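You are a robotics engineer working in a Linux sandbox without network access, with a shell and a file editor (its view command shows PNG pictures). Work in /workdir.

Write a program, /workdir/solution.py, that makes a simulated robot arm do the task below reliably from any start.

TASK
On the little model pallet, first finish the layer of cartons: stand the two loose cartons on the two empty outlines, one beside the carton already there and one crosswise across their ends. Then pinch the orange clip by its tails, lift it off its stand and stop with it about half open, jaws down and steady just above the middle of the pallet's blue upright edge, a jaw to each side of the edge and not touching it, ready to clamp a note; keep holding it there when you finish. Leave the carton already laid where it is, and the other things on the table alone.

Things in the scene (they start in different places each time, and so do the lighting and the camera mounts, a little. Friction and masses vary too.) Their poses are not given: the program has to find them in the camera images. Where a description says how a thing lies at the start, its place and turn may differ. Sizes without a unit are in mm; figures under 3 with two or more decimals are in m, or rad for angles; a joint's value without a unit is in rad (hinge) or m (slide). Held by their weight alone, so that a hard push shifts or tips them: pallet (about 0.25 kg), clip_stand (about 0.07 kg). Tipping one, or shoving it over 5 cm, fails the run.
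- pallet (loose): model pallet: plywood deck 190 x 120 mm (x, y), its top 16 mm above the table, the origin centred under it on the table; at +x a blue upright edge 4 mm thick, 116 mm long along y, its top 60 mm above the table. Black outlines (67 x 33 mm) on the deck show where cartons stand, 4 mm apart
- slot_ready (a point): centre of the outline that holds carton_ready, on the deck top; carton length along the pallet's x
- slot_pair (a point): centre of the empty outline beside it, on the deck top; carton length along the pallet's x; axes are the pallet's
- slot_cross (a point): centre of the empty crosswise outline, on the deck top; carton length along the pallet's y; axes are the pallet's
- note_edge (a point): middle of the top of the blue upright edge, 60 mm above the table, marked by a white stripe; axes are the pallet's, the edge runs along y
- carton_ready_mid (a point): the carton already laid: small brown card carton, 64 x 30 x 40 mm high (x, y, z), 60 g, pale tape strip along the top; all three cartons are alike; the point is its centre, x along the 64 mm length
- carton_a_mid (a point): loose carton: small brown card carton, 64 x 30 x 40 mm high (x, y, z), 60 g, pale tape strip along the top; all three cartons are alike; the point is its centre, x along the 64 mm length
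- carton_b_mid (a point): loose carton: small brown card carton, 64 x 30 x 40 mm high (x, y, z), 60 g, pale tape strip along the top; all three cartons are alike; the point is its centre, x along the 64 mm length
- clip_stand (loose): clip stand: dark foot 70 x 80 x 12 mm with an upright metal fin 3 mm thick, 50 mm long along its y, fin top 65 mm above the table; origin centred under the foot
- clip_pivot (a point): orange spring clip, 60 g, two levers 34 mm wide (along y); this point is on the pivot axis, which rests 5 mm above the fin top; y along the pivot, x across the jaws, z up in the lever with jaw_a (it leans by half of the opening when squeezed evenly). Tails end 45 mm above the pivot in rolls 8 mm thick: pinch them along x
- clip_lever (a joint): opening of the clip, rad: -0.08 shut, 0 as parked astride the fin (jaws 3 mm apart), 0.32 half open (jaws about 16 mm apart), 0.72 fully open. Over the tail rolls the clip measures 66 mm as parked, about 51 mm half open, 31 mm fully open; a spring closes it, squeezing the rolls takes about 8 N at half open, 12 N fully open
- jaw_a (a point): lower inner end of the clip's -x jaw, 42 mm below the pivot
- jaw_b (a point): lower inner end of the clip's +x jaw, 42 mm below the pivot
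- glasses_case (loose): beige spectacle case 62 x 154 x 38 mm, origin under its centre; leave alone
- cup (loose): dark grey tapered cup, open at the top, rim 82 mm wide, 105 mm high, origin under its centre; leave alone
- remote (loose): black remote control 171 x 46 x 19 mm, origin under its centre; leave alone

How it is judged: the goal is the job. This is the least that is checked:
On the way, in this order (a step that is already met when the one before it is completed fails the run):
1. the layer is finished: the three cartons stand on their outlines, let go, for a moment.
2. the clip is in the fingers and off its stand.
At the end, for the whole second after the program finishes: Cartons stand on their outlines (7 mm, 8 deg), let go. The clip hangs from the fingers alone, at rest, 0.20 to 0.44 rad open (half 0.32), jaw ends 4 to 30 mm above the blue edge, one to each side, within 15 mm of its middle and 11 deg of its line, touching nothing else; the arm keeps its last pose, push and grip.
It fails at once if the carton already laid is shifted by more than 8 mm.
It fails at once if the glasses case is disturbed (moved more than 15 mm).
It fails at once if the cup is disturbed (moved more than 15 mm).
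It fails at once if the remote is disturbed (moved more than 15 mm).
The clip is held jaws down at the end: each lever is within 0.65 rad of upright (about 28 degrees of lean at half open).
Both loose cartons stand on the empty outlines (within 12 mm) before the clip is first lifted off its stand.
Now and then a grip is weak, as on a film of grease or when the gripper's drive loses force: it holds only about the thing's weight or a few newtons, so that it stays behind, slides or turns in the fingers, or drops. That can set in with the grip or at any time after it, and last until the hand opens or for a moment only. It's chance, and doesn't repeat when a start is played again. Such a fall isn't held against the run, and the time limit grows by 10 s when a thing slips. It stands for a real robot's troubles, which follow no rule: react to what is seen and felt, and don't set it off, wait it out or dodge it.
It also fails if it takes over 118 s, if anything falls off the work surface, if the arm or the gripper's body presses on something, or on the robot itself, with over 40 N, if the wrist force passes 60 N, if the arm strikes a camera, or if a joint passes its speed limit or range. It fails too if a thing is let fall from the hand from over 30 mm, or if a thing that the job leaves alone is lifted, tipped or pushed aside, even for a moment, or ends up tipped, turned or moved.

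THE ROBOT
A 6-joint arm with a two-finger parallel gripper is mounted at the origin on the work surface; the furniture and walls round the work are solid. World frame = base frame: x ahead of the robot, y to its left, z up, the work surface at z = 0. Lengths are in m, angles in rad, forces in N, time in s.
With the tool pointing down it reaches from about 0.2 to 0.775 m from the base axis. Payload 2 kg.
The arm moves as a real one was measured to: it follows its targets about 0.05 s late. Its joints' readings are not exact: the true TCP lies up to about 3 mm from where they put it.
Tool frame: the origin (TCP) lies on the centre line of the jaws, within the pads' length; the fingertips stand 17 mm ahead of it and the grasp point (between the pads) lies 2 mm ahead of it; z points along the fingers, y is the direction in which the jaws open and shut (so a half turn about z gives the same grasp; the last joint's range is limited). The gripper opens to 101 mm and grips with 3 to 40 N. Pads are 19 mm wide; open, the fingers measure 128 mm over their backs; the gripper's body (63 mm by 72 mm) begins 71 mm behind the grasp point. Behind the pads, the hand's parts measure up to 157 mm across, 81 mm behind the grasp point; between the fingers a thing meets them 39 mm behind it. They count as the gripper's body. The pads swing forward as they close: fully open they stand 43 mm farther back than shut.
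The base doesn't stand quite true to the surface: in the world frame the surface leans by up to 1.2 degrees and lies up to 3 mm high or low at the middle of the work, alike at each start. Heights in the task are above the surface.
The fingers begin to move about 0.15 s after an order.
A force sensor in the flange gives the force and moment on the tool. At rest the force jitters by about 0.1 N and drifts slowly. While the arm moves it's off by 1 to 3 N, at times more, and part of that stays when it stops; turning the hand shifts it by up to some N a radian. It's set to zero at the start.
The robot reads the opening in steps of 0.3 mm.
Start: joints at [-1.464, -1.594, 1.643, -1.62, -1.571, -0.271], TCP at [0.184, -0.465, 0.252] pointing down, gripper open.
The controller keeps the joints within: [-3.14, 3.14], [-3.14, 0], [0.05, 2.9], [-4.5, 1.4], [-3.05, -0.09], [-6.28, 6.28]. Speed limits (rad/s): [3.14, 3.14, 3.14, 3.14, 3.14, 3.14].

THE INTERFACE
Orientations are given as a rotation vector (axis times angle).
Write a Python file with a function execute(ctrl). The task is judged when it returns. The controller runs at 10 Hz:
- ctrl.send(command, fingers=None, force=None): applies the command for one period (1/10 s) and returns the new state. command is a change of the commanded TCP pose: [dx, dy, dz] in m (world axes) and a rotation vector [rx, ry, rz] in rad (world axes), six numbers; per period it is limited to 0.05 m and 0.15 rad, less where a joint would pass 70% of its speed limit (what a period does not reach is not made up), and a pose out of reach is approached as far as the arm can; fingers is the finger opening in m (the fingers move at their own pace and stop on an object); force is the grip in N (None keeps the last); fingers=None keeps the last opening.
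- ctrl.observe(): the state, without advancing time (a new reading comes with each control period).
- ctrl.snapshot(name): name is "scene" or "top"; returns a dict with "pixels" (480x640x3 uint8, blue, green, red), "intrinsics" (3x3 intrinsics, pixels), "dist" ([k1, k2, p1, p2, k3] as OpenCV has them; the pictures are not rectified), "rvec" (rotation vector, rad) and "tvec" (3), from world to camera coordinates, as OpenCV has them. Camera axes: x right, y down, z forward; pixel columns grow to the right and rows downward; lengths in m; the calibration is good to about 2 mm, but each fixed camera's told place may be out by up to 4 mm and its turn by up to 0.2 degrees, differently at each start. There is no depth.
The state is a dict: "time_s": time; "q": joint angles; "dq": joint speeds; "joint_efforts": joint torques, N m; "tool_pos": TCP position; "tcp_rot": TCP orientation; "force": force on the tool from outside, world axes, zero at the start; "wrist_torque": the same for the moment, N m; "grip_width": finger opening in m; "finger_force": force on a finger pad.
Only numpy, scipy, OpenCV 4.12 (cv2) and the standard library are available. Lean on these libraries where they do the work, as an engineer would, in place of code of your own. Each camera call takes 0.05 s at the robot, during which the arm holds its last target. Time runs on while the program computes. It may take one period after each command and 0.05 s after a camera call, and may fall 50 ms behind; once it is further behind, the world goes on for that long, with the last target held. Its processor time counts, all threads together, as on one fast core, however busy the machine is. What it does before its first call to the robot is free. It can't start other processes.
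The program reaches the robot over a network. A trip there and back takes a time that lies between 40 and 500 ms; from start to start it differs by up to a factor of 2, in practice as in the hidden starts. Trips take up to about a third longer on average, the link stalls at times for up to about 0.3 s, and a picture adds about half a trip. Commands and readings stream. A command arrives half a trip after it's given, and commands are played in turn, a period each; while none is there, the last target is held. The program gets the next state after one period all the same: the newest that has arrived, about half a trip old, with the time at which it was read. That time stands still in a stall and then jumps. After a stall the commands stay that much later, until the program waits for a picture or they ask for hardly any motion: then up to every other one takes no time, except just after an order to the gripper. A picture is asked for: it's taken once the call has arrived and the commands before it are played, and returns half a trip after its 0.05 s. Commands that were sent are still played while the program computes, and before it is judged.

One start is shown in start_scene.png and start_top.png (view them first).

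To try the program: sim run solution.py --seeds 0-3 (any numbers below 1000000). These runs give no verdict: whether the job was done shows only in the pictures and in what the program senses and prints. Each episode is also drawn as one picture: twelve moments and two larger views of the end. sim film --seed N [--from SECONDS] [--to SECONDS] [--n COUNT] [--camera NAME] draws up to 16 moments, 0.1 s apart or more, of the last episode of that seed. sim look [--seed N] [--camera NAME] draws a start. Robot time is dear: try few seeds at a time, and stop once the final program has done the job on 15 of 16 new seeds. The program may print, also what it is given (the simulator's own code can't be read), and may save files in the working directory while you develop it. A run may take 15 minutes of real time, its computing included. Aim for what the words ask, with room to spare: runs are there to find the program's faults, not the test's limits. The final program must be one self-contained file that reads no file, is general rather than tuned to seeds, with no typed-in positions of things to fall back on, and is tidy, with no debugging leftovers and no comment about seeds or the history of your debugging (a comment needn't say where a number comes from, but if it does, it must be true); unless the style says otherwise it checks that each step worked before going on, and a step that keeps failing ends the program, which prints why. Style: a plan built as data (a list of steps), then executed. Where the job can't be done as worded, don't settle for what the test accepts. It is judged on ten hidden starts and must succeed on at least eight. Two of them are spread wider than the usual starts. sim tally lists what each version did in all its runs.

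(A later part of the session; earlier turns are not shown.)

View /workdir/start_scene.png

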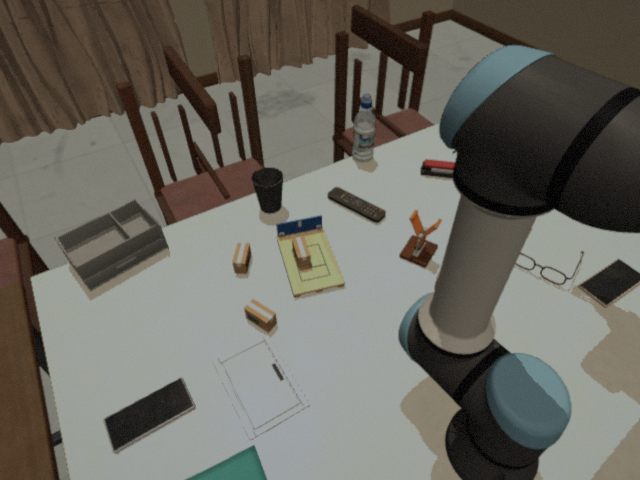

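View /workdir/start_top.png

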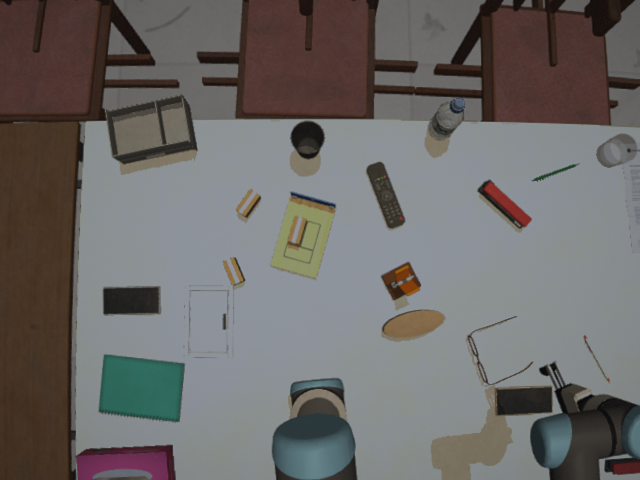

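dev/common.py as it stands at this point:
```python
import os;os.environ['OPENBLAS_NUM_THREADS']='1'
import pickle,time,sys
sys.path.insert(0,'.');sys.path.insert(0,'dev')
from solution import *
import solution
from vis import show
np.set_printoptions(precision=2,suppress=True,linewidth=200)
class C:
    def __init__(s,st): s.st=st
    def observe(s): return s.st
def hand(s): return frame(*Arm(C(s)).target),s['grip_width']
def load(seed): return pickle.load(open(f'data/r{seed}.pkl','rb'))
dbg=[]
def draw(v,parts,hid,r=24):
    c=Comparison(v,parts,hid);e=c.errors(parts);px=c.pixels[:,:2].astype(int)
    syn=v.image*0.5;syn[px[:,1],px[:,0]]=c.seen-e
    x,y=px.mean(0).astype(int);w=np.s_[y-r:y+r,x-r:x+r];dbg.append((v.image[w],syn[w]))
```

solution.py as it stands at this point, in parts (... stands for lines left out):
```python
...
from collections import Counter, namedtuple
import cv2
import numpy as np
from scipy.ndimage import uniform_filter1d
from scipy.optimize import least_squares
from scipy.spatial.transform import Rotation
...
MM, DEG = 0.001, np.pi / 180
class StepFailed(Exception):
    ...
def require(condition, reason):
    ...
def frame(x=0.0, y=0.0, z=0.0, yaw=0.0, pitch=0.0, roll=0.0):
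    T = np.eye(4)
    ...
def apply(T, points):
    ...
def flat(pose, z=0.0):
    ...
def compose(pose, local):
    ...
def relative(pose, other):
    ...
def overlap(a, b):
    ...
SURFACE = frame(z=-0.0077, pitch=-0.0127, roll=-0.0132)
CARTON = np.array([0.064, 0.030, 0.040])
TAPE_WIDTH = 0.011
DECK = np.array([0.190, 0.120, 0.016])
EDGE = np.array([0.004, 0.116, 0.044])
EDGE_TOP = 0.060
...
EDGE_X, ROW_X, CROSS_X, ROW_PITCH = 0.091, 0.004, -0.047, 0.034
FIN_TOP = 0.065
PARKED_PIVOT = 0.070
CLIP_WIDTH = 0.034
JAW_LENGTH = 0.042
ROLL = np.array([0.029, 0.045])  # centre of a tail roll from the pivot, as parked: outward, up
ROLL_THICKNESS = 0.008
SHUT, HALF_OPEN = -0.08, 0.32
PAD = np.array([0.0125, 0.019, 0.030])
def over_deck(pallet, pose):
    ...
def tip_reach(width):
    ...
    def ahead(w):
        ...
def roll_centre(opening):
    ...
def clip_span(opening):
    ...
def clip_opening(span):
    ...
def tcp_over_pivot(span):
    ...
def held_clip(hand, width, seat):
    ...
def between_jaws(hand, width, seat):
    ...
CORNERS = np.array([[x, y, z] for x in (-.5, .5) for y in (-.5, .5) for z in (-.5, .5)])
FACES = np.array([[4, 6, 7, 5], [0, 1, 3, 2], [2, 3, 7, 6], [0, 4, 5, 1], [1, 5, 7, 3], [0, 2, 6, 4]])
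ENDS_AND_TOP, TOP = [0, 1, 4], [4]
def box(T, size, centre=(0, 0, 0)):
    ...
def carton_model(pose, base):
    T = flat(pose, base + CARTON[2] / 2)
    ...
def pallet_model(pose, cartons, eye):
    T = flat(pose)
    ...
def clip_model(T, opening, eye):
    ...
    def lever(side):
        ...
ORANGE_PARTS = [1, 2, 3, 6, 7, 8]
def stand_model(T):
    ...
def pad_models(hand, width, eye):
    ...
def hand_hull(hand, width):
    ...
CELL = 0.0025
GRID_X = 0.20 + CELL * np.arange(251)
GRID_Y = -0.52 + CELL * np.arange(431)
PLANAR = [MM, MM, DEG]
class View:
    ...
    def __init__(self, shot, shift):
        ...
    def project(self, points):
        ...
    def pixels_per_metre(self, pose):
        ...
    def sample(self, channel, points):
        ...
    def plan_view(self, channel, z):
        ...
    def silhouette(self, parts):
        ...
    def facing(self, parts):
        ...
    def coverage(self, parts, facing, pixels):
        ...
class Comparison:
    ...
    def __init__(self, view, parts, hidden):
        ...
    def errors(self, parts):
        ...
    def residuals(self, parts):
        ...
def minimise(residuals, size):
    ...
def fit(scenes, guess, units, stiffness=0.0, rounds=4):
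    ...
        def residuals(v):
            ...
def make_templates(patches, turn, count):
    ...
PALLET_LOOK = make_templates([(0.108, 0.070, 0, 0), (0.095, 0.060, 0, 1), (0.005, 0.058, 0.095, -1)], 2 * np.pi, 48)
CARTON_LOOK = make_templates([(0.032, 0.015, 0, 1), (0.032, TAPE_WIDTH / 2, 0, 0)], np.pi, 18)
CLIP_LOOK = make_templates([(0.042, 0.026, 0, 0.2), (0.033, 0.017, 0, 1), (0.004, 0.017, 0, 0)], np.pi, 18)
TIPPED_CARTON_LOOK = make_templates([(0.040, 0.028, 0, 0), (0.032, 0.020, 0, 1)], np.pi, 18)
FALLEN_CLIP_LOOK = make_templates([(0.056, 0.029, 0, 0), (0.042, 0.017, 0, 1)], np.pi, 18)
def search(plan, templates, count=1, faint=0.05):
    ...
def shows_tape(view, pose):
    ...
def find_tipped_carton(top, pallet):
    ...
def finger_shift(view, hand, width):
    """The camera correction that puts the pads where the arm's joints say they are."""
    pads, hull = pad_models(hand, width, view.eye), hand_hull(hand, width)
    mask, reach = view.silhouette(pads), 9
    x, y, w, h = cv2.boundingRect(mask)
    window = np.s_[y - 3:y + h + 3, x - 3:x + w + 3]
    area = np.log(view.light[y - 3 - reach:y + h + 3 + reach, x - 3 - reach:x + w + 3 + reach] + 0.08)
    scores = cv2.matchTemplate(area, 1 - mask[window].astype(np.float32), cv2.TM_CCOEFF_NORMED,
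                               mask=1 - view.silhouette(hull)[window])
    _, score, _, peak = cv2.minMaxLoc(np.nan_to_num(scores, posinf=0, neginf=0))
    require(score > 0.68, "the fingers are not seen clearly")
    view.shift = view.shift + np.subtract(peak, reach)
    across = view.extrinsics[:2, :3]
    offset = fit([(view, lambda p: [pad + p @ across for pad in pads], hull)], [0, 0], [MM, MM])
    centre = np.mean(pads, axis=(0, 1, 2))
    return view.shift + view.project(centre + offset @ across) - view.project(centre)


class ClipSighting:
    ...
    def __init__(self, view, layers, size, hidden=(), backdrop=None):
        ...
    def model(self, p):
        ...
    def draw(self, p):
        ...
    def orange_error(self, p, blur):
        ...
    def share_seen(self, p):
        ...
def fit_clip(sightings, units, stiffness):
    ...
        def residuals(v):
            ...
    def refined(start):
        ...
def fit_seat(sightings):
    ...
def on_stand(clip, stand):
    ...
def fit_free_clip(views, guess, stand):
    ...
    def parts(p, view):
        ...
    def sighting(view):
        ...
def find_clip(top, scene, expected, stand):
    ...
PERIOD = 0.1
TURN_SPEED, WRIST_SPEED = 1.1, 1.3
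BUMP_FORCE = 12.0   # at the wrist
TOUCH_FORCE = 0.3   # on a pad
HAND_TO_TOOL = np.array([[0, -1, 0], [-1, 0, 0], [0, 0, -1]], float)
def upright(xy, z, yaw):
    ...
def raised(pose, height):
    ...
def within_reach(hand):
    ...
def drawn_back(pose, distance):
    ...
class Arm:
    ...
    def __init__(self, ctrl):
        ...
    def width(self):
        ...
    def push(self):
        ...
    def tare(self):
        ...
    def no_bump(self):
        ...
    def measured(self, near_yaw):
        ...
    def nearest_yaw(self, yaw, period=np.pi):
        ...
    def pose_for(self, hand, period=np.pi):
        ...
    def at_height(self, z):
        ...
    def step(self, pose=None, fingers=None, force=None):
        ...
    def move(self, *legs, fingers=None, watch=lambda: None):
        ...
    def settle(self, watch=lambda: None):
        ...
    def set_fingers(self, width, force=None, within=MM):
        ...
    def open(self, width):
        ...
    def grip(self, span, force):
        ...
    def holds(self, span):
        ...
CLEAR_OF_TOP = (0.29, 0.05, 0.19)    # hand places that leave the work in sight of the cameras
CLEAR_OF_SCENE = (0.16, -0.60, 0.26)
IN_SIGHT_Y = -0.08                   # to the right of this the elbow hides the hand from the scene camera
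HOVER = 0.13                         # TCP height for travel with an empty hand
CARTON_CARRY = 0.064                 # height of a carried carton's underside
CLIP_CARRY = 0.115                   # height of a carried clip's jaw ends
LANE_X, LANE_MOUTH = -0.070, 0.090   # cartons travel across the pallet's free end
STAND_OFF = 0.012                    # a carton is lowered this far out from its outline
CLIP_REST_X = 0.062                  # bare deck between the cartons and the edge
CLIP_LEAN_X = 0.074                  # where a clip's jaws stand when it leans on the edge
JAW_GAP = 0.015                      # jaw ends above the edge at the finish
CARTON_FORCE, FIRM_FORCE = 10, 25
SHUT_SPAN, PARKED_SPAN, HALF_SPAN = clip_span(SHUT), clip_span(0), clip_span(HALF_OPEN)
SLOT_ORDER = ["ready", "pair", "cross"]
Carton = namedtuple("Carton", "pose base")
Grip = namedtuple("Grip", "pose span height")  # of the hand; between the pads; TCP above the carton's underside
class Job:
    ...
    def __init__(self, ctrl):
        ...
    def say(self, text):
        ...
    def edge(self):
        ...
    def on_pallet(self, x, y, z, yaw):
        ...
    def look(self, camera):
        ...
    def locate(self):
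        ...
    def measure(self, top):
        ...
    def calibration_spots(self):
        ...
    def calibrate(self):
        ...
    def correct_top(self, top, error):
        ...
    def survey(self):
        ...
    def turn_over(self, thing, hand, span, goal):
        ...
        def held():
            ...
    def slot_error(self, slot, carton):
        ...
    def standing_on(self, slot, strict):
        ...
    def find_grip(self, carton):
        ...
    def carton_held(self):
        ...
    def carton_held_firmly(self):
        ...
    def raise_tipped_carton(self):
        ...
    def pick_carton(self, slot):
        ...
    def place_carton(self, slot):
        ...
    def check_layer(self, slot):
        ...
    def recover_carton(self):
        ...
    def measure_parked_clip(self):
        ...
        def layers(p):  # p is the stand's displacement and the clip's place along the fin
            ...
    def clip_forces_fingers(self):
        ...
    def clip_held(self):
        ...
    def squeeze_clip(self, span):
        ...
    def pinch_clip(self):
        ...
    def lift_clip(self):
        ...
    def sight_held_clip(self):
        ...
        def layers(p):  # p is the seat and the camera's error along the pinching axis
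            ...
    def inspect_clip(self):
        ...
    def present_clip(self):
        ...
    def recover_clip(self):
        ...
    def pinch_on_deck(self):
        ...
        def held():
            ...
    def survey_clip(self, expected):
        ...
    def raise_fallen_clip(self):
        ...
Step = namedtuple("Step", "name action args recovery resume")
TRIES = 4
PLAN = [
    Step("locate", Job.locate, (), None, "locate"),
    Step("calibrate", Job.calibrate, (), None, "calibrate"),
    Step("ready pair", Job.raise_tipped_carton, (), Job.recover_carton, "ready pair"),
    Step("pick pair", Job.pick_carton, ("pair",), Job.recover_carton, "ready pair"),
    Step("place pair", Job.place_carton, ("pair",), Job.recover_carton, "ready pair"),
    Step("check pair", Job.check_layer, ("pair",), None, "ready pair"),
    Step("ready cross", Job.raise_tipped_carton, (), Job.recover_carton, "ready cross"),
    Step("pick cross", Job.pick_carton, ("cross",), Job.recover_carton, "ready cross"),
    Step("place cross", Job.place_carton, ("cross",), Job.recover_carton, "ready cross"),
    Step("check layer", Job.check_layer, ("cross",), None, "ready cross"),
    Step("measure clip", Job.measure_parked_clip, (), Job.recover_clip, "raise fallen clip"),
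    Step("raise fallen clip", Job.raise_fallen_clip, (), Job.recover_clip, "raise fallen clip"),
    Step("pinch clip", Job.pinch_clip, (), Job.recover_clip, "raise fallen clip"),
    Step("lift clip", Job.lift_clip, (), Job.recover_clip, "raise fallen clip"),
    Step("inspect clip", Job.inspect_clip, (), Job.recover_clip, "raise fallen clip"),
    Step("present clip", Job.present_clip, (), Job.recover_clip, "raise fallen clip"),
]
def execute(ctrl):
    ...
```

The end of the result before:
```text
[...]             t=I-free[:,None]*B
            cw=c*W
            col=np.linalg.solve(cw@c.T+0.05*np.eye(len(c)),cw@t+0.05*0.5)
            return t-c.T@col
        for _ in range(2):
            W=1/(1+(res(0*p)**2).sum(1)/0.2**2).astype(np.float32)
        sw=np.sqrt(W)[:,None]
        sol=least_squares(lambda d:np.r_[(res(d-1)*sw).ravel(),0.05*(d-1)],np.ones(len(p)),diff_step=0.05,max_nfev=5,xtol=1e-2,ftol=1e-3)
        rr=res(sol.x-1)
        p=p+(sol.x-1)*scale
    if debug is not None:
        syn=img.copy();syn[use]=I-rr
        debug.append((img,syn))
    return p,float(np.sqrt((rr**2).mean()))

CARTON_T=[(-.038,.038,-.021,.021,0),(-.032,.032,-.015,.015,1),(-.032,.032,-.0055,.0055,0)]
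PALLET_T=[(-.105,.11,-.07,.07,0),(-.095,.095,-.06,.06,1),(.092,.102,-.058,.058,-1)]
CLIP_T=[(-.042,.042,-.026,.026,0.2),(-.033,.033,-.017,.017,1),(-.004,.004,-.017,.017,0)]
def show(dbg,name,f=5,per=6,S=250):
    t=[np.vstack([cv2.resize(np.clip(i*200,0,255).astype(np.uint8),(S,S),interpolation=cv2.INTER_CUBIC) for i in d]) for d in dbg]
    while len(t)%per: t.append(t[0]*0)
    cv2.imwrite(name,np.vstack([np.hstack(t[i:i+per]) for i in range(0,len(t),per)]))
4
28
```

```bash
cd /workdir && cat > dev/t14.py <<'P'
from common import *
import glob,re
tiles=[]
def score(view,hand,width):
    pads, hull = pad_models(hand, width, view.eye), hand_hull(hand, width)
    mask, reach = view.silhouette(pads), 9
    x, y, w, h = cv2.boundingRect(mask)
    window = np.s_[y - 3:y + h + 3, x - 3:x + w + 3]
    area = np.log(view.light[y - 3 - reach:y + h + 3 + reach, x - 3 - reach:x + w + 3 + reach] + 0.08)
    scores = cv2.matchTemplate(area, 1 - mask[window].astype(np.float32), cv2.TM_CCOEFF_NORMED, mask=1 - view.silhouette(hull)[window])
    _, s, _, peak = cv2.minMaxLoc(np.nan_to_num(scores, posinf=0, neginf=0))
    return s,np.subtract(peak,reach),(x+w//2,y+h//2)
for seed in sorted(int(re.findall(r'\d+',f)[0]) for f in glob.glob('data/r*.pkl')):
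    try: log,pics=load(seed)
    except Exception: continue
    for n,p,st in pics[2:8]:
        H,w=hand(st)
        if abs(w-.05)>.003 or H[2,2]>.8: continue
        v=View(p,np.zeros(2)); s,pk,(x,y)=score(v,H,w)
        print(seed,n,round(s,2),pk,H[:2,3])
        if seed>200:
            t=cv2.resize(p['pixels'][y-32:y+32,x-32:x+32],(256,256),interpolation=cv2.INTER_CUBIC)
            cv2.putText(t,f'{seed} {n} {s:.2f}',(4,16),0,.55,(0,0,255),2);tiles.append(t)
while len(tiles)%5: tiles.append(tiles[0]*0)
cv2.imwrite('pics/cal.png',np.vstack([np.hstack(tiles[i:i+5]) for i in range(0,len(tiles),5)]))
P
python dev/t14.py
```

View /workdir/pics/cal.png

```text
2 top 0.88 [ 0 -3] [0.42 0.04]
2 scene 0.89 [-2  1] [0.42 0.04]
3 top 0.87 [ 2 -2] [ 0.42 -0.04]
3 scene 0.79 [ 0 -2] [ 0.42 -0.04]
4 top 0.88 [0 0] [0.42 0.06]
4 scene 0.87 [ 0 -1] [0.42 0.06]
5 top 0.9 [ 1 -2] [0.51 0.21]
5 scene 0.86 [-1 -2] [0.51 0.21]
6 top 0.9 [ 1 -2] [0.54 0.18]
6 scene 0.84 [-1 -2] [0.54 0.18]
7 top 0.86 [ 0 -2] [0.45 0.03]
7 scene 0.8 [0 0] [0.45 0.03]
8 top 0.87 [ 1 -1] [0.48 0.06]
8 scene 0.77 [-1 -3] [0.48 0.06]
9 top 0.86 [ 0 -4] [0.42 0.18]
9 scene 0.85 [-1  0] [0.42 0.18]
10 top 0.77 [ 0 -1] [ 0.46 -0.06]
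10 scene 0.78 [-1  0] [ 0.46 -0.06]
11 top 0.86 [1 1] [0.56 0.01]
11 scene 0.82 [1 0] [0.56 0.01]
12 top 0.83 [ 0 -1] [ 0.42 -0.06]
12 scene 0.84 [ 1 -1] [ 0.42 -0.06]
13 top 0.73 [ 0 -3] [0.54 0.02]
13 scene 0.88 [ 0 -1] [0.54 0.02]
14 top 0.79 [-1  0] [0.44 0.06]
14 scene 0.81 [-2 -1] [0.44 0.06]
15 top 0.77 [ 0 -1] [0.52 0.03]
15 scene 0.81 [1 0] [0.52 0.03]
16 top 0.88 [2 0] [ 0.42 -0.06]
16 scene 0.74 [-1 -1] [ 0.42 -0.06]
17 top 0.74 [1 0] [ 0.46 -0.04]
17 scene 0.83 [-2 -1] [ 0.46 -0.04]
18 top 0.87 [-1 -2] [ 0.58 -0.08]
18 scene 0.76 [ 1 -1] [ 0.58 -0.08]
19 top 0.81 [-1 -2] [ 0.42 -0.03]
19 scene 0.84 [0 0] [ 0.42 -0.03]
20 top 0.87 [3 0] [ 0.42 -0.06]
20 scene 0.88 [ 2 -2] [ 0.42 -0.06]
21 top 0.79 [ 0 -2] [ 0.48 -0.09]
21 scene 0.8 [ 0 -2] [ 0.48 -0.09]
22 top 0.84 [2 0] [ 0.58 -0.11]
22 scene 0.79 [1 2] [ 0.58 -0.11]
101 top 0.82 [ 1 -2] [0.58 0.01]
101 scene 0.8 [-2 -1] [0.58 0.01]
105 top 0.82 [-2 -3] [0.5  0.07]
105 scene 0.78 [ 0 -3] [0.5  0.07]
206 top 0.58 [ 2 -1] [0.58 0.04]
206 top 0.61 [ 2 -1] [0.48 0.04]
206 top 0.73 [ 2 -1] [0.42 0.06]
206 scene 0.88 [1 1] [0.42 0.06]
207 top 0.66 [ 2 -1] [ 0.5  -0.01]
207 top 0.82 [ 2 -1] [0.56 0.15]
207 scene 0.83 [ 2 -3] [0.56 0.15]
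209 top 0.67 [3 0] [ 0.5  -0.01]
209 top 0.72 [2 0] [ 0.44 -0.01]
209 scene 0.8 [ 0 -1] [ 0.44 -0.01]
```

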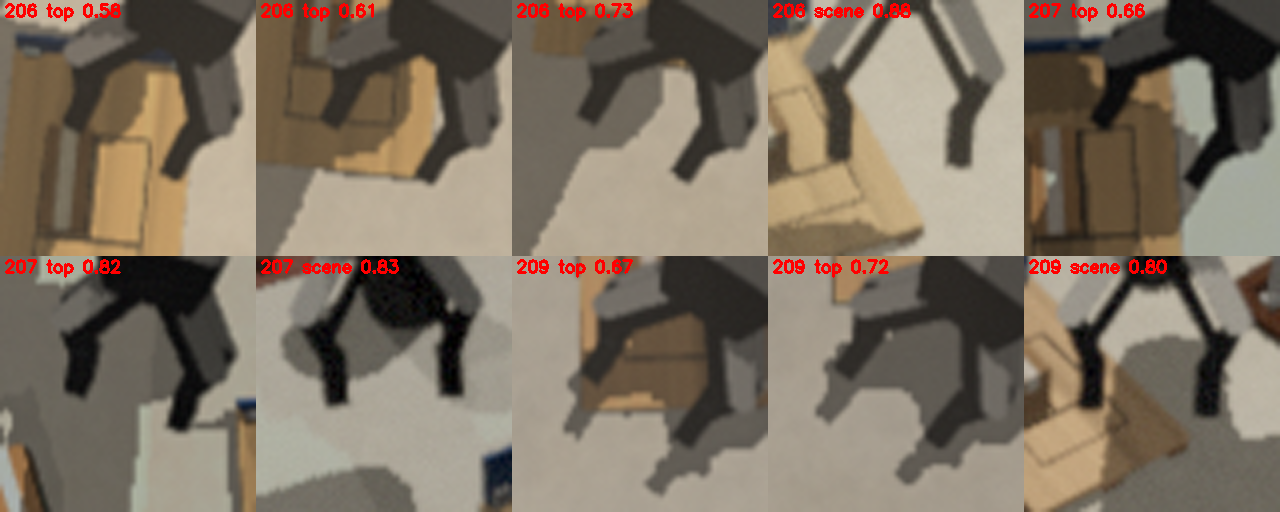

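```bash
cd /workdir && cat > dev/t15.py <<'P'
from common import *
import glob,re
def score(view,hand,width,cap):
    pads, hull = pad_models(hand, width, view.eye), hand_hull(hand, width)
    mask, reach = view.silhouette(pads), 9
    x, y, w, h = cv2.boundingRect(mask)
    window = np.s_[y - 3:y + h + 3, x - 3:x + w + 3]
    L=view.light[y - 3 - reach:y + h + 3 + reach, x - 3 - reach:x + w + 3 + reach]
    area = np.log(np.minimum(L,cap) + 0.08)
    scores = cv2.matchTemplate(area, 1 - mask[window].astype(np.float32), cv2.TM_CCOEFF_NORMED, mask=1 - view.silhouette(hull)[window])
    _, s, _, peak = cv2.minMaxLoc(np.nan_to_num(scores, posinf=0, neginf=0))
    return s,np.subtract(peak,reach)
caps=[9,.7,.55,.45,.38]
R=[];F=[]
for seed in sorted(int(re.findall(r'\d+',f)[0]) for f in glob.glob('data/r*.pkl')):
    try: log,pics=load(seed)
    except Exception: continue
    first={n:View(p,np.zeros(2)) for n,p,st in pics[:2]}
    for n,p,st in pics[2:8]:
        H,w=hand(st)
        if abs(w-.05)>.003 or H[2,2]>.8: continue
        v=View(p,np.zeros(2)); r=[score(v,H,w,c) for c in caps]
        R.append([s for s,_ in r]); F.append([score(first[n],H,w,c)[0] for c in caps])
        d=[int(abs(pk-r[0][1]).max()) for _,pk in r]
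        if seed>200 or min(R[-1])<.74 or max(d)>1: print(seed,n,np.array(R[-1]),d)
R,F=np.array(R),np.array(F)
print('true min',R.min(0),'p10',np.percentile(R,10,axis=0));print('no fingers max',F.max(0),'p90',np.percentile(F,90,axis=0))
P
python dev/t15.py
```

```text
11 scene [0.82 0.76 0.73 0.7  0.67] [0, 0, 1, 1, 1]
12 scene [0.84 0.89 0.85 0.77 0.66] [0, 0, 0, 1, 4]
13 top [0.73 0.81 0.83 0.83 0.8 ] [0, 0, 0, 1, 1]
16 scene [0.74 0.76 0.79 0.8  0.79] [0, 0, 0, 0, 0]
17 top [0.74 0.82 0.9  0.89 0.84] [0, 0, 0, 0, 0]
20 top [0.87 0.85 0.8  0.75 0.69] [0, 1, 1, 1, 1]
20 scene [0.88 0.82 0.79 0.76 0.73] [0, 0, 0, 0, 1]
21 scene [0.8  0.79 0.77 0.75 0.73] [0, 1, 1, 1, 1]
22 scene [0.79 0.84 0.81 0.78 0.73] [0, 0, 1, 1, 1]
101 scene [0.8  0.78 0.75 0.72 0.69] [0, 1, 1, 1, 1]
206 top [0.58 0.65 0.73 0.79 0.82] [0, 0, 0, 0, 0]
206 top [0.61 0.72 0.83 0.84 0.78] [0, 0, 0, 0, 0]
206 top [0.73 0.86 0.86 0.82 0.78] [0, 0, 0, 0, 1]
206 scene [0.88 0.85 0.82 0.77 0.7 ] [0, 1, 1, 1, 1]
207 top [0.66 0.71 0.74 0.77 0.78] [0, 0, 0, 0, 0]
207 top [0.82 0.86 0.86 0.84 0.83] [0, 1, 1, 1, 1]
207 scene [0.83 0.81 0.78 0.74 0.72] [0, 0, 0, 1, 1]
209 top [0.67 0.83 0.93 0.9  0.85] [0, 0, 0, 0, 0]
209 top [0.72 0.89 0.92 0.86 0.84] [0, 0, 0, 1, 1]
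209 scene [0.8  0.82 0.84 0.82 0.8 ] [0, 0, 0, 0, 0]
true min [0.58 0.65 0.73 0.7  0.66] p10 [0.73 0.78 0.78 0.76 0.72]
no fingers max [0.41 0.37 0.33 0.3  0.27] p90 [0.32 0.29 0.26 0.24 0.17]
```

```bash
cd /workdir && cp solution.py dev/prev_solution.py && python - <<'P'
s=open('solution.py').read()
old='''    area = np.log(view.light[y - 3 - reach:y + h + 3 + reach, x - 3 - reach:x + w + 3 + reach] + 0.08)
'''
new='''    light = view.light[y - 3 - reach:y + h + 3 + reach, x - 3 - reach:x + w + 3 + reach]
    area = np.log(np.minimum(light, 0.55) + 0.08)  # a lit backdrop counts as no lighter than a shaded one
'''
assert old in s
s=s.replace(old,new).replace('require(score > 0.68, "the fingers are not seen clearly")','require(score > 0.6, "the fingers are not seen clearly")')
open('solution.py','w').write(s)
P
cat > dev/t16.py <<'P'
from common import *
import glob,re,prev_solution as old
D=[]
for seed in sorted(int(re.findall(r'\d+',f)[0]) for f in glob.glob('data/r*.pkl')):
    try: log,pics=load(seed)
    except Exception: continue
    for n,p,st in pics[2:8]:
        H,w=hand(st)
        if abs(w-.05)>.003 or H[2,2]>.8: continue
        a=finger_shift(View(p,np.zeros(2)),H,w)
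        try: b=old.finger_shift(View(p,np.zeros(2)),H,w); D.append(abs(a-b).max())
        except old.StepFailed: b=None
        if seed>200 or D[-1]>.15: print(seed,n,a,b,H[:2,3])
print('max change px',max(D),len(D))
P
python dev/t16.py; diff dev/prev_solution.py solution.py
```

```text
206 top [1.63 0.05] None [0.58 0.04]
206 top [ 1.45 -0.18] None [0.48 0.04]
206 top [ 1.39 -0.33] [ 1.39 -0.33] [0.42 0.06]
206 scene [0.76 1.74] [0.74 1.78] [0.42 0.06]
207 top [1.54 0.51] None [ 0.5  -0.01]
207 top [1.37 0.34] [1.39 0.34] [0.56 0.15]
207 scene [ 2.34 -2.09] [ 2.34 -2.09] [0.56 0.15]
209 top [1.65 0.8 ] None [ 0.5  -0.01]
209 top [1.74 0.35] [1.74 0.35] [ 0.44 -0.01]
209 scene [0.12 0.22] [0.12 0.22] [ 0.44 -0.01]
max change px 0.09853407849067253 52
400c400,401
<     area = np.log(view.light[y - 3 - reach:y + h + 3 + reach, x - 3 - reach:x + w + 3 + reach] + 0.08)
---
>     light = view.light[y - 3 - reach:y + h + 3 + reach, x - 3 - reach:x + w + 3 + reach]
>     area = np.log(np.minimum(light, 0.55) + 0.08)  # a lit backdrop counts as no lighter than a shaded one
404c405
<     require(score > 0.68, "the fingers are not seen clearly")
---
>     require(score > 0.6, "the fingers are not seen clearly")
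```

```bash
cd /workdir && md5sum solution.py && sim run solution.py --seeds 212-215 | tee data/final2.log | grep -v -E "printed|corrected|drawn"
```

```text
c0cc0d8a29f01805d010f7eeeaa70e25  solution.py
seed 212: ran (52.2 s, 4.03 s of it while the program computed)
  peaks (forces smoothed over 0.04 s; joint_speed as a share of its limit): {'wrist_N': 4.93, 'joint_speed': 0.37}
     21.3 s  off the outlines (mm, mm, deg): ready [-0.5 -1.3  0.9], pair [-0.7 -1.7  0.1]
     36.4 s  off the outlines (mm, mm, deg): ready [-0.2 -1.7  1.1], pair [-0.5 -2.2  0.3], cross [-0.6  0.7  0.4]
     50.5 s  the jaws are seen [ 1.2 -4.6 -0.4] mm off their goal, 0.31 rad open
     50.5 s  the job is done
seed 213: ran (51.78 s, 4.42 s of it while the program computed)
  peaks (forces smoothed over 0.04 s; joint_speed as a share of its limit): {'wrist_N': 3.96, 'joint_speed': 0.44}
     20.8 s  off the outlines (mm, mm, deg): ready [ 0.6 -0.7 -0.7], pair [-0.7 -1.3  0. ]
     36.0 s  off the outlines (mm, mm, deg): ready [ 0.9 -0.8 -0.7], pair [-0.6 -1.4  0.1], cross [0.3 1.8 0.1]
     50.1 s  the jaws are seen [ 1.1 -3.5 -0.2] mm off their goal, 0.31 rad open
     50.1 s  the job is done
seed 214: ran (55.88 s, 5.45 s of it while the program computed)
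  peaks (forces smoothed over 0.04 s; joint_speed as a share of its limit): {'wrist_N': 4.85, 'joint_speed': 0.37}
     23.9 s  off the outlines (mm, mm, deg): ready [-0.2 -0.2 -1.2], pair [ 0.4 -1.9  0.2]
     39.5 s  off the outlines (mm, mm, deg): ready [ 0.  -0.1 -1.3], pair [ 0.8 -1.8  0.2], cross [ 0.9  1.8 -0.3]
     54.1 s  the jaws are seen [ 0.7 -3.2 -1.7] mm off their goal, 0.31 rad open
     54.1 s  the job is done
seed 215: ran (51.92 s, 5.12 s of it while the program computed)
  peaks (forces smoothed over 0.04 s; joint_speed as a share of its limit): {'wrist_N': 3.65, 'joint_speed': 0.48}
     21.2 s  off the outlines (mm, mm, deg): ready [ 0.6 -1.   0.5], pair [-1.1  0.4  0.3]
     36.0 s  off the outlines (mm, mm, deg): ready [ 0.9 -1.2  0.6], pair [-1.1  0.2  0.4], cross [0.7 0.6 0.2]
     50.2 s  the jaws are seen [ 0.8 -2.7 -0.3] mm off their goal, 0.31 rad open
     50.2 s  the job is done
4 run
```

```bash
cd /workdir && sim run solution.py --seeds 216-219 | tee -a data/final2.log | grep -v -E "printed|corrected|drawn"
```

```text
seed 216: ran (69.22 s, 5.52 s of it while the program computed)
  peaks (forces smoothed over 0.04 s; joint_speed as a share of its limit): {'wrist_N': 23.72, 'joint_speed': 0.43}
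     12.7 s  'pick pair' failed: the grip on the carton is weak
     36.0 s  off the outlines (mm, mm, deg): ready [ 0.5 -0.4 -0.7], pair [-0.3 -1.4 -0.2]
     52.5 s  off the outlines (mm, mm, deg): ready [ 0.7 -0.6 -0.6], pair [-0.1 -1.6 -0.2], cross [0.1 1.3 0. ]
     67.4 s  the jaws are placed as seen beforehand, 0.31 rad open
     67.4 s  the job is done
seed 217: ran (55.35 s, 4.86 s of it while the program computed)
  peaks (forces smoothed over 0.04 s; joint_speed as a share of its limit): {'wrist_N': 3.88, 'joint_speed': 0.44}
     21.9 s  off the outlines (mm, mm, deg): ready [-0.5  0.2  0.7], pair [-0.  -0.9  0.3]
     37.8 s  off the outlines (mm, mm, deg): ready [-0.7  0.1  0.7], pair [ 0.2 -1.   0.3], cross [ 0.7 -0.2 -0. ]
     53.6 s  the jaws are seen [ 0.3 -1.8 -0.9] mm off their goal, 0.31 rad open
     53.6 s  the job is done
seed 218: ran (51.96 s, 4.99 s of it while the program computed)
  peaks (forces smoothed over 0.04 s; joint_speed as a share of its limit): {'wrist_N': 4.81, 'joint_speed': 0.44}
     21.3 s  off the outlines (mm, mm, deg): ready [ 0.7 -0.3 -0.3], pair [-0.6 -1.8  0.2]
     36.5 s  off the outlines (mm, mm, deg): ready [ 0.9  0.1 -0.6], pair [-0.4 -1.4  0.2], cross [-0.2  1.7 -0.4]
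     50.3 s  the jaws are seen [ 0.4 -2.4 -1.3] mm off their goal, 0.31 rad open
     50.3 s  the job is done
seed 219: ran (50.03 s, 5.08 s of it while the program computed)
  peaks (forces smoothed over 0.04 s; joint_speed as a share of its limit): {'wrist_N': 4.97, 'joint_speed': 0.53}
     19.6 s  off the outlines (mm, mm, deg): ready [ 0.8  0.2 -0.1], pair [0.3 0.2 0.3]
     34.2 s  off the outlines (mm, mm, deg): ready [ 0.9  0.2 -0.2], pair [0.2 0.3 0.3], cross [-0.2 -0.2  0.3]
     48.4 s  the jaws are seen [ 0.7 -3.4 -1.7] mm off their goal, 0.31 rad open
     48.4 s  the job is done
4 run
```

```bash
cd /workdir && sim run solution.py --seeds 220-223 | tee -a data/final2.log | grep -v -E "printed|corrected|drawn"
```

```text
seed 220: ran (53.89 s, 4.62 s of it while the program computed)
  peaks (forces smoothed over 0.04 s; joint_speed as a share of its limit): {'wrist_N': 3.74, 'joint_speed': 0.37}
     22.8 s  off the outlines (mm, mm, deg): ready [2.2 0.1 1. ], pair [-0.4  0.7  0.2]
     38.1 s  off the outlines (mm, mm, deg): ready [2.4 0.  1. ], pair [-0.1  0.7  0.1], cross [-0.5 -0.1 -0.1]
     52.0 s  the jaws are seen [-0.2 -0.4 -0.6] mm off their goal, 0.31 rad open
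     52.0 s  the job is done
seed 221: ran (56.72 s, 4.63 s of it while the program computed)
  peaks (forces smoothed over 0.04 s; joint_speed as a share of its limit): {'wrist_N': 5.89, 'joint_speed': 0.4}
     24.1 s  off the outlines (mm, mm, deg): ready [-0.3  0.4 -0.7], pair [-0.4 -2.8 -0.1]
     39.8 s  off the outlines (mm, mm, deg): ready [ 0.   0.4 -0.8], pair [-0.1 -2.8 -0.1], cross [-0.2  0.9 -0.1]
     54.9 s  the jaws are seen [-0.1  0.3  0.6] mm off their goal, 0.31 rad open
     54.9 s  the job is done
seed 222: ran (55.95 s, 4.93 s of it while the program computed)
  peaks (forces smoothed over 0.04 s; joint_speed as a share of its limit): {'wrist_N': 5.07, 'joint_speed': 0.42}
     23.2 s  off the outlines (mm, mm, deg): ready [0.7 0.1 0.4], pair [-0.3 -0.6  0.2]
     39.0 s  off the outlines (mm, mm, deg): ready [1.  0.2 0.4], pair [-0.  -0.4  0.2], cross [ 0.4 -0.7 -0.2]
     54.1 s  the jaws are seen [ 0.6 -2.2 -1.2] mm off their goal, 0.31 rad open
     54.1 s  the job is done
seed 223: ran (62.53 s, 5.33 s of it while the program computed)
  peaks (forces smoothed over 0.04 s; joint_speed as a share of its limit): {'wrist_N': 20.32, 'joint_speed': 0.36}
     16.4 s  'place pair' failed: the hand or its load met something
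     32.2 s  off the outlines (mm, mm, deg): ready [ 0.4 -0.5 -0.4], pair [-0.6 -0.5 -0. ]
     46.8 s  off the outlines (mm, mm, deg): ready [ 1.  -0.7 -0.3], pair [-0.4 -0.7 -0.1], cross [0.3 0.6 0.3]
     60.9 s  the jaws are seen [ 0.8 -4.1 -1.2] mm off their goal, 0.31 rad open
     60.9 s  the job is done
4 run
```

```bash
cd /workdir && sim film --seed 223 --from 11 --to 20 --n 12 --camera scene
```

```bash
cd /workdir && sim run solution.py --seeds 224-227 | tee -a data/final2.log | grep -v -E "printed|corrected|drawn"
```

```text
picture: /workdir/pics/part_3_223.png
```

```text
seed 224: ran (53.68 s, 4.91 s of it while the program computed)
  peaks (forces smoothed over 0.04 s; joint_speed as a share of its limit): {'wrist_N': 5.29, 'joint_speed': 0.4}
     21.6 s  off the outlines (mm, mm, deg): ready [1.8 0.6 0.2], pair [ 0.1  1.  -0.1]
     37.2 s  off the outlines (mm, mm, deg): ready [2.5 0.6 0.2], pair [ 0.6  0.9 -0.1], cross [ 1.1 -1.4 -0. ]
     51.9 s  the jaws are placed as seen beforehand, 0.31 rad open
     51.9 s  the job is done
seed 225: ran (61.79 s, 5.7 s of it while the program computed)
  peaks (forces smoothed over 0.04 s; joint_speed as a share of its limit): {'wrist_N': 25.79, 'joint_speed': 0.43}
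     16.0 s  'place pair' failed: the hand or its load met something
     31.5 s  off the outlines (mm, mm, deg): ready [-0.7  0.1 -0.8], pair [-1.2 -0.1 -0. ]
     46.0 s  off the outlines (mm, mm, deg): ready [-0.3  0.2 -0.8], pair [-1.  -0.1  0. ], cross [ 0.5  0.7 -0.2]
     60.1 s  the jaws are seen [ 1.  -4.8 -2. ] mm off their goal, 0.31 rad open
     60.1 s  the job is done
seed 226: ran (53.87 s, 4.51 s of it while the program computed)
  peaks (forces smoothed over 0.04 s; joint_speed as a share of its limit): {'wrist_N': 3.88, 'joint_speed': 0.35}
     22.1 s  off the outlines (mm, mm, deg): ready [ 0.1 -1.1 -1. ], pair [-0.7 -1.1 -0.1]
     38.0 s  off the outlines (mm, mm, deg): ready [ 0.4 -1.3 -1. ], pair [-0.2 -1.3  0. ], cross [0.1 0.4 0.1]
     52.1 s  the jaws are seen [0.  0.6 0.5] mm off their goal, 0.31 rad open
     52.1 s  the job is done
seed 227: ran (54.81 s, 5.42 s of it while the program computed)
  peaks (forces smoothed over 0.04 s; joint_speed as a share of its limit): {'wrist_N': 5.25, 'joint_speed': 0.36}
     23.1 s  off the outlines (mm, mm, deg): ready [ 1.4 -0.5 -0. ], pair [ 0.2 -0.6 -0. ]
     38.6 s  off the outlines (mm, mm, deg): ready [ 1.5 -0.5 -0.1], pair [ 0.4 -0.6 -0.1], cross [ 0.5  0.2 -0.5]
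     53.0 s  the jaws are seen [ 0.5 -2.3 -0.5] mm off their goal, 0.31 rad open
     53.0 s  the job is done
4 run
```

View /workdir/pics/part_3_223.png

```bash
cd /workdir && sim tally | tail -40; python - <<'P'
import cv2,glob,numpy as np,re
t=[]
for s in range(212,228):
    f=sorted(glob.glob(f'pics/film_*_{s}.png'))[-1]; im=cv2.imread(f)
    end=im[675:,600:]
    b,g,r=[end[...,i].astype(int) for i in range(3)]
    m=((b>r+25)&(b>g+12)&(b<140)&(r<50)).astype(np.uint8); m[:120]=0; m[300:]=0; m[:,:180]=0; m[:,400:]=0
    n,l,st,c=cv2.connectedComponentsWithStats(m); k=1+np.argmax(st[1:,4]); x,y=c[k].astype(int)
    tile=cv2.resize(end[y-55:y+55,x-45:x+55],(330,363),interpolation=cv2.INTER_CUBIC)
    cv2.putText(tile,str(s),(4,20),0,.7,(0,0,255),2); t.append(tile)
cv2.imwrite('pics/ends.png',np.vstack([np.hstack(t[i:i+4]) for i in range(0,16,4)]))
P
```

View /workdir/pics/ends.png

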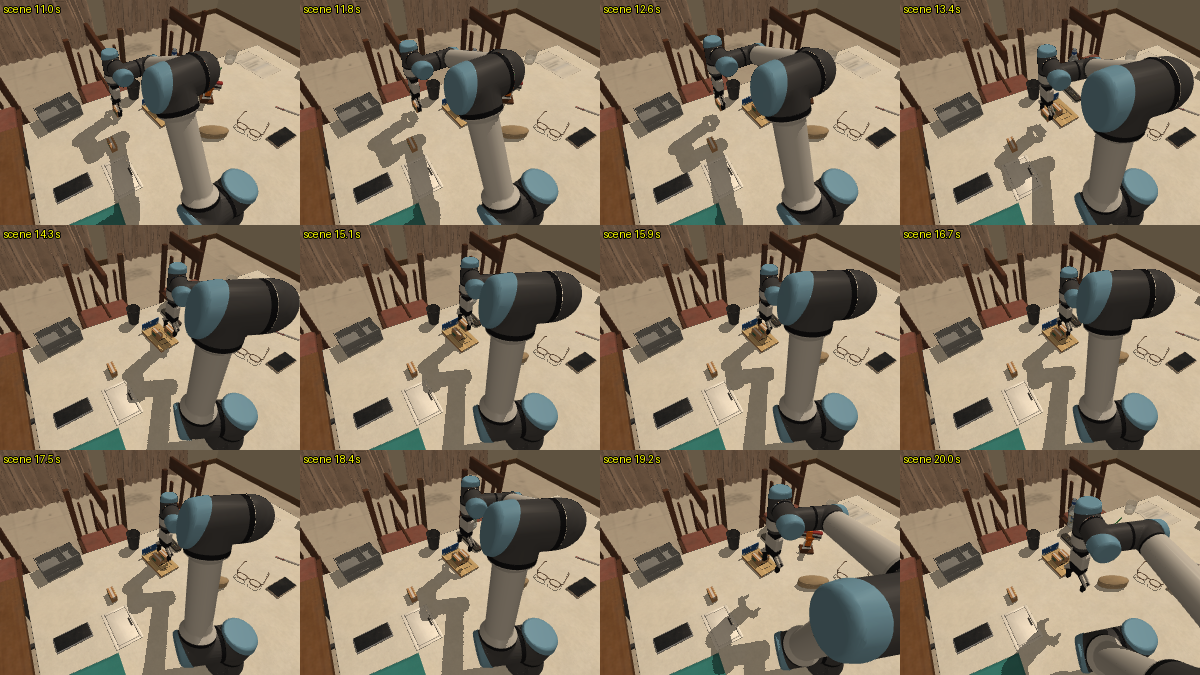

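```text
versions 1-9: 34 runs
version 10, dev/rec.py: 1 runs, on seeds 18; peak wrist force 62 N, highest fall 85 mm, largest shift of a thing to be left alone 15 mm
version 11, dev/rec.py: 1 runs, on seeds 19; peak wrist force 4 N, highest fall 25 mm, largest shift of a thing to be left alone 0 mm
version 12, dev/rec.py: 1 runs, on seeds 19; peak wrist force 5 N, highest fall 35 mm, largest shift of a thing to be left alone 0 mm
version 13, dev/rec.py: 1 runs, on seeds 20; peak wrist force 4 N, highest fall 34 mm, largest shift of a thing to be left alone 0 mm
version 14, dev/rec.py: 2 runs, on seeds 20-21; peak wrist force 4 N, highest fall 38 mm, largest shift of a thing to be left alone 2 mm
version 15, dev/rec.py: 1 runs, on seeds 20; peak wrist force 25 N, highest fall 41 mm, largest shift of a thing to be left alone 1 mm
version 16, dev/rec.py: 1 runs, on seeds 22; peak wrist force 19 N, highest fall 35 mm, largest shift of a thing to be left alone 0 mm
version 17, solution.py: 10 runs, on seeds 100-109; peak wrist force 6 N, highest fall 0 mm, largest shift of a thing to be left alone 0 mm
version 18, dev/rec.py: 2 runs, on seeds 101,105; peak wrist force 6 N, highest fall 0 mm, largest shift of a thing to be left alone 0 mm
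version 19, solution.py: 13 runs, on seeds 105,200-211; peak wrist force 22 N, highest fall 0 mm, largest shift of a thing to be left alone 0 mm
version 20, dev/rec.py: 3 runs, on seeds 206-207,209; peak wrist force 5 N, highest fall 0 mm, largest shift of a thing to be left alone 0 mm
version 21, solution.py as it stands: 16 runs, on seeds 212-227; peak wrist force 26 N, highest fall 0 mm, largest shift of a thing to be left alone 0 mm
```

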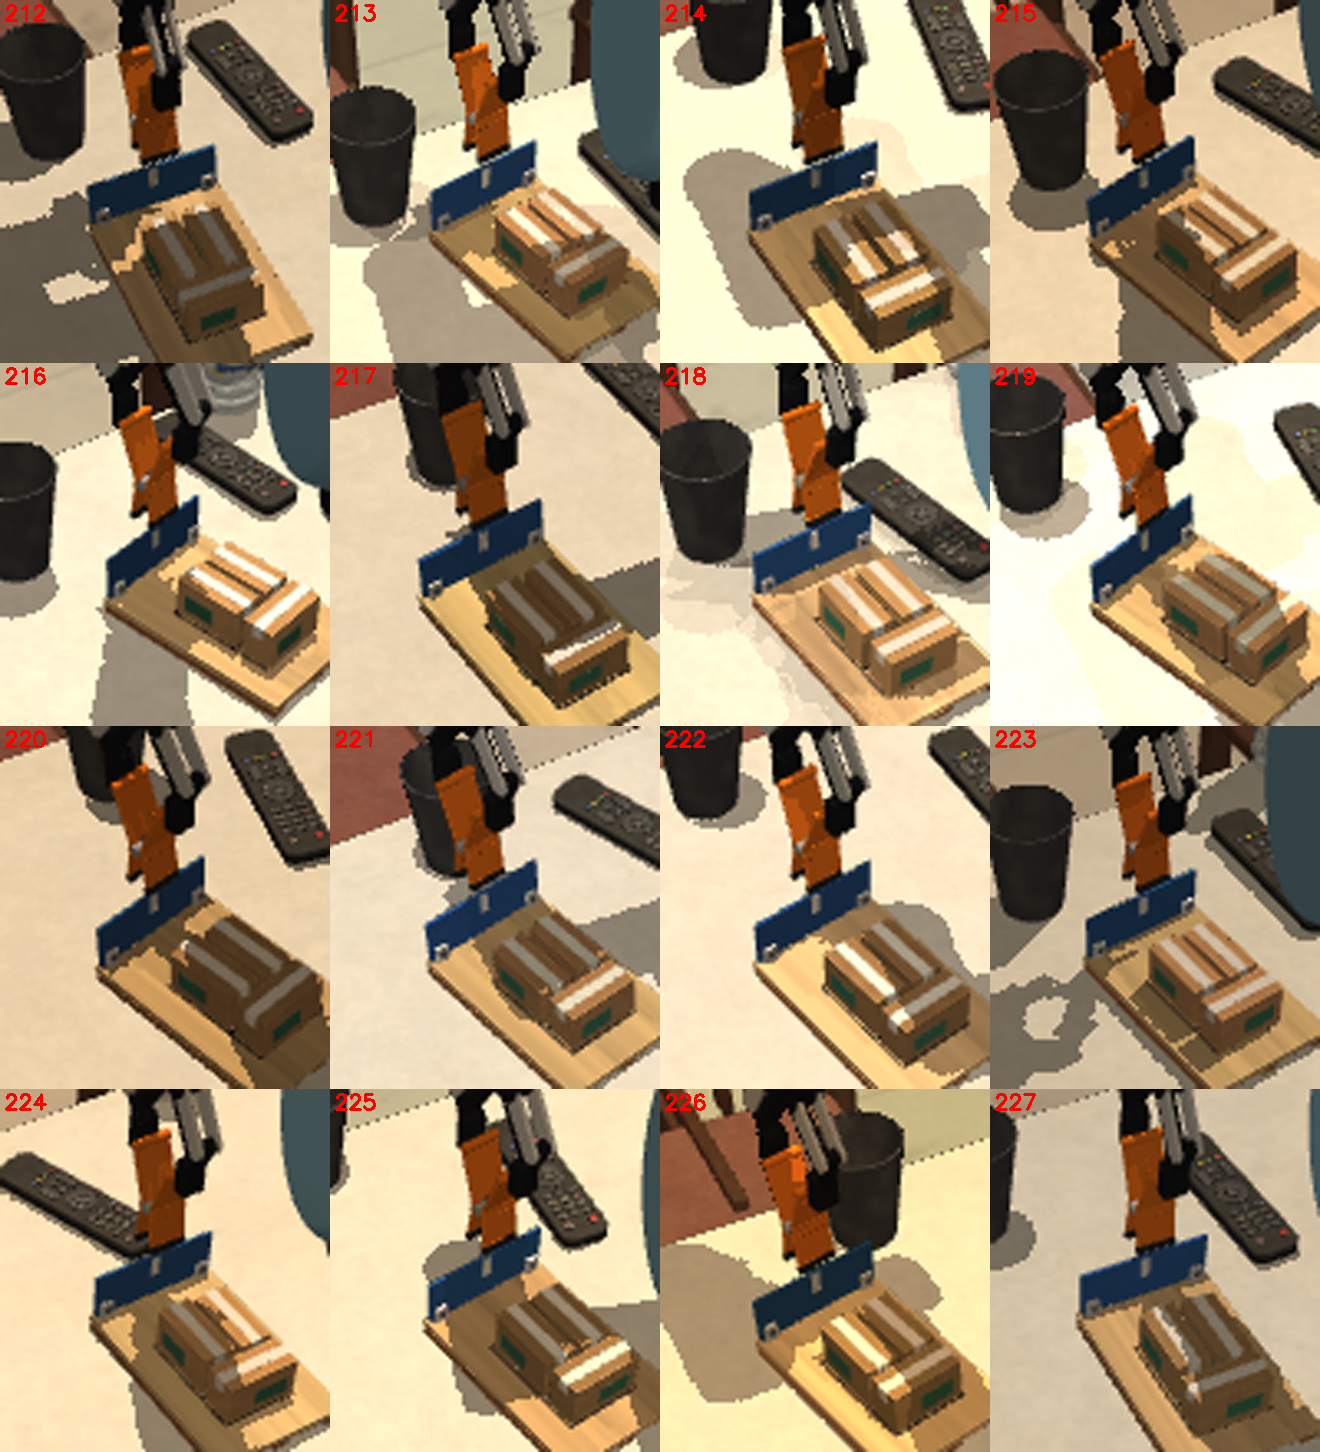

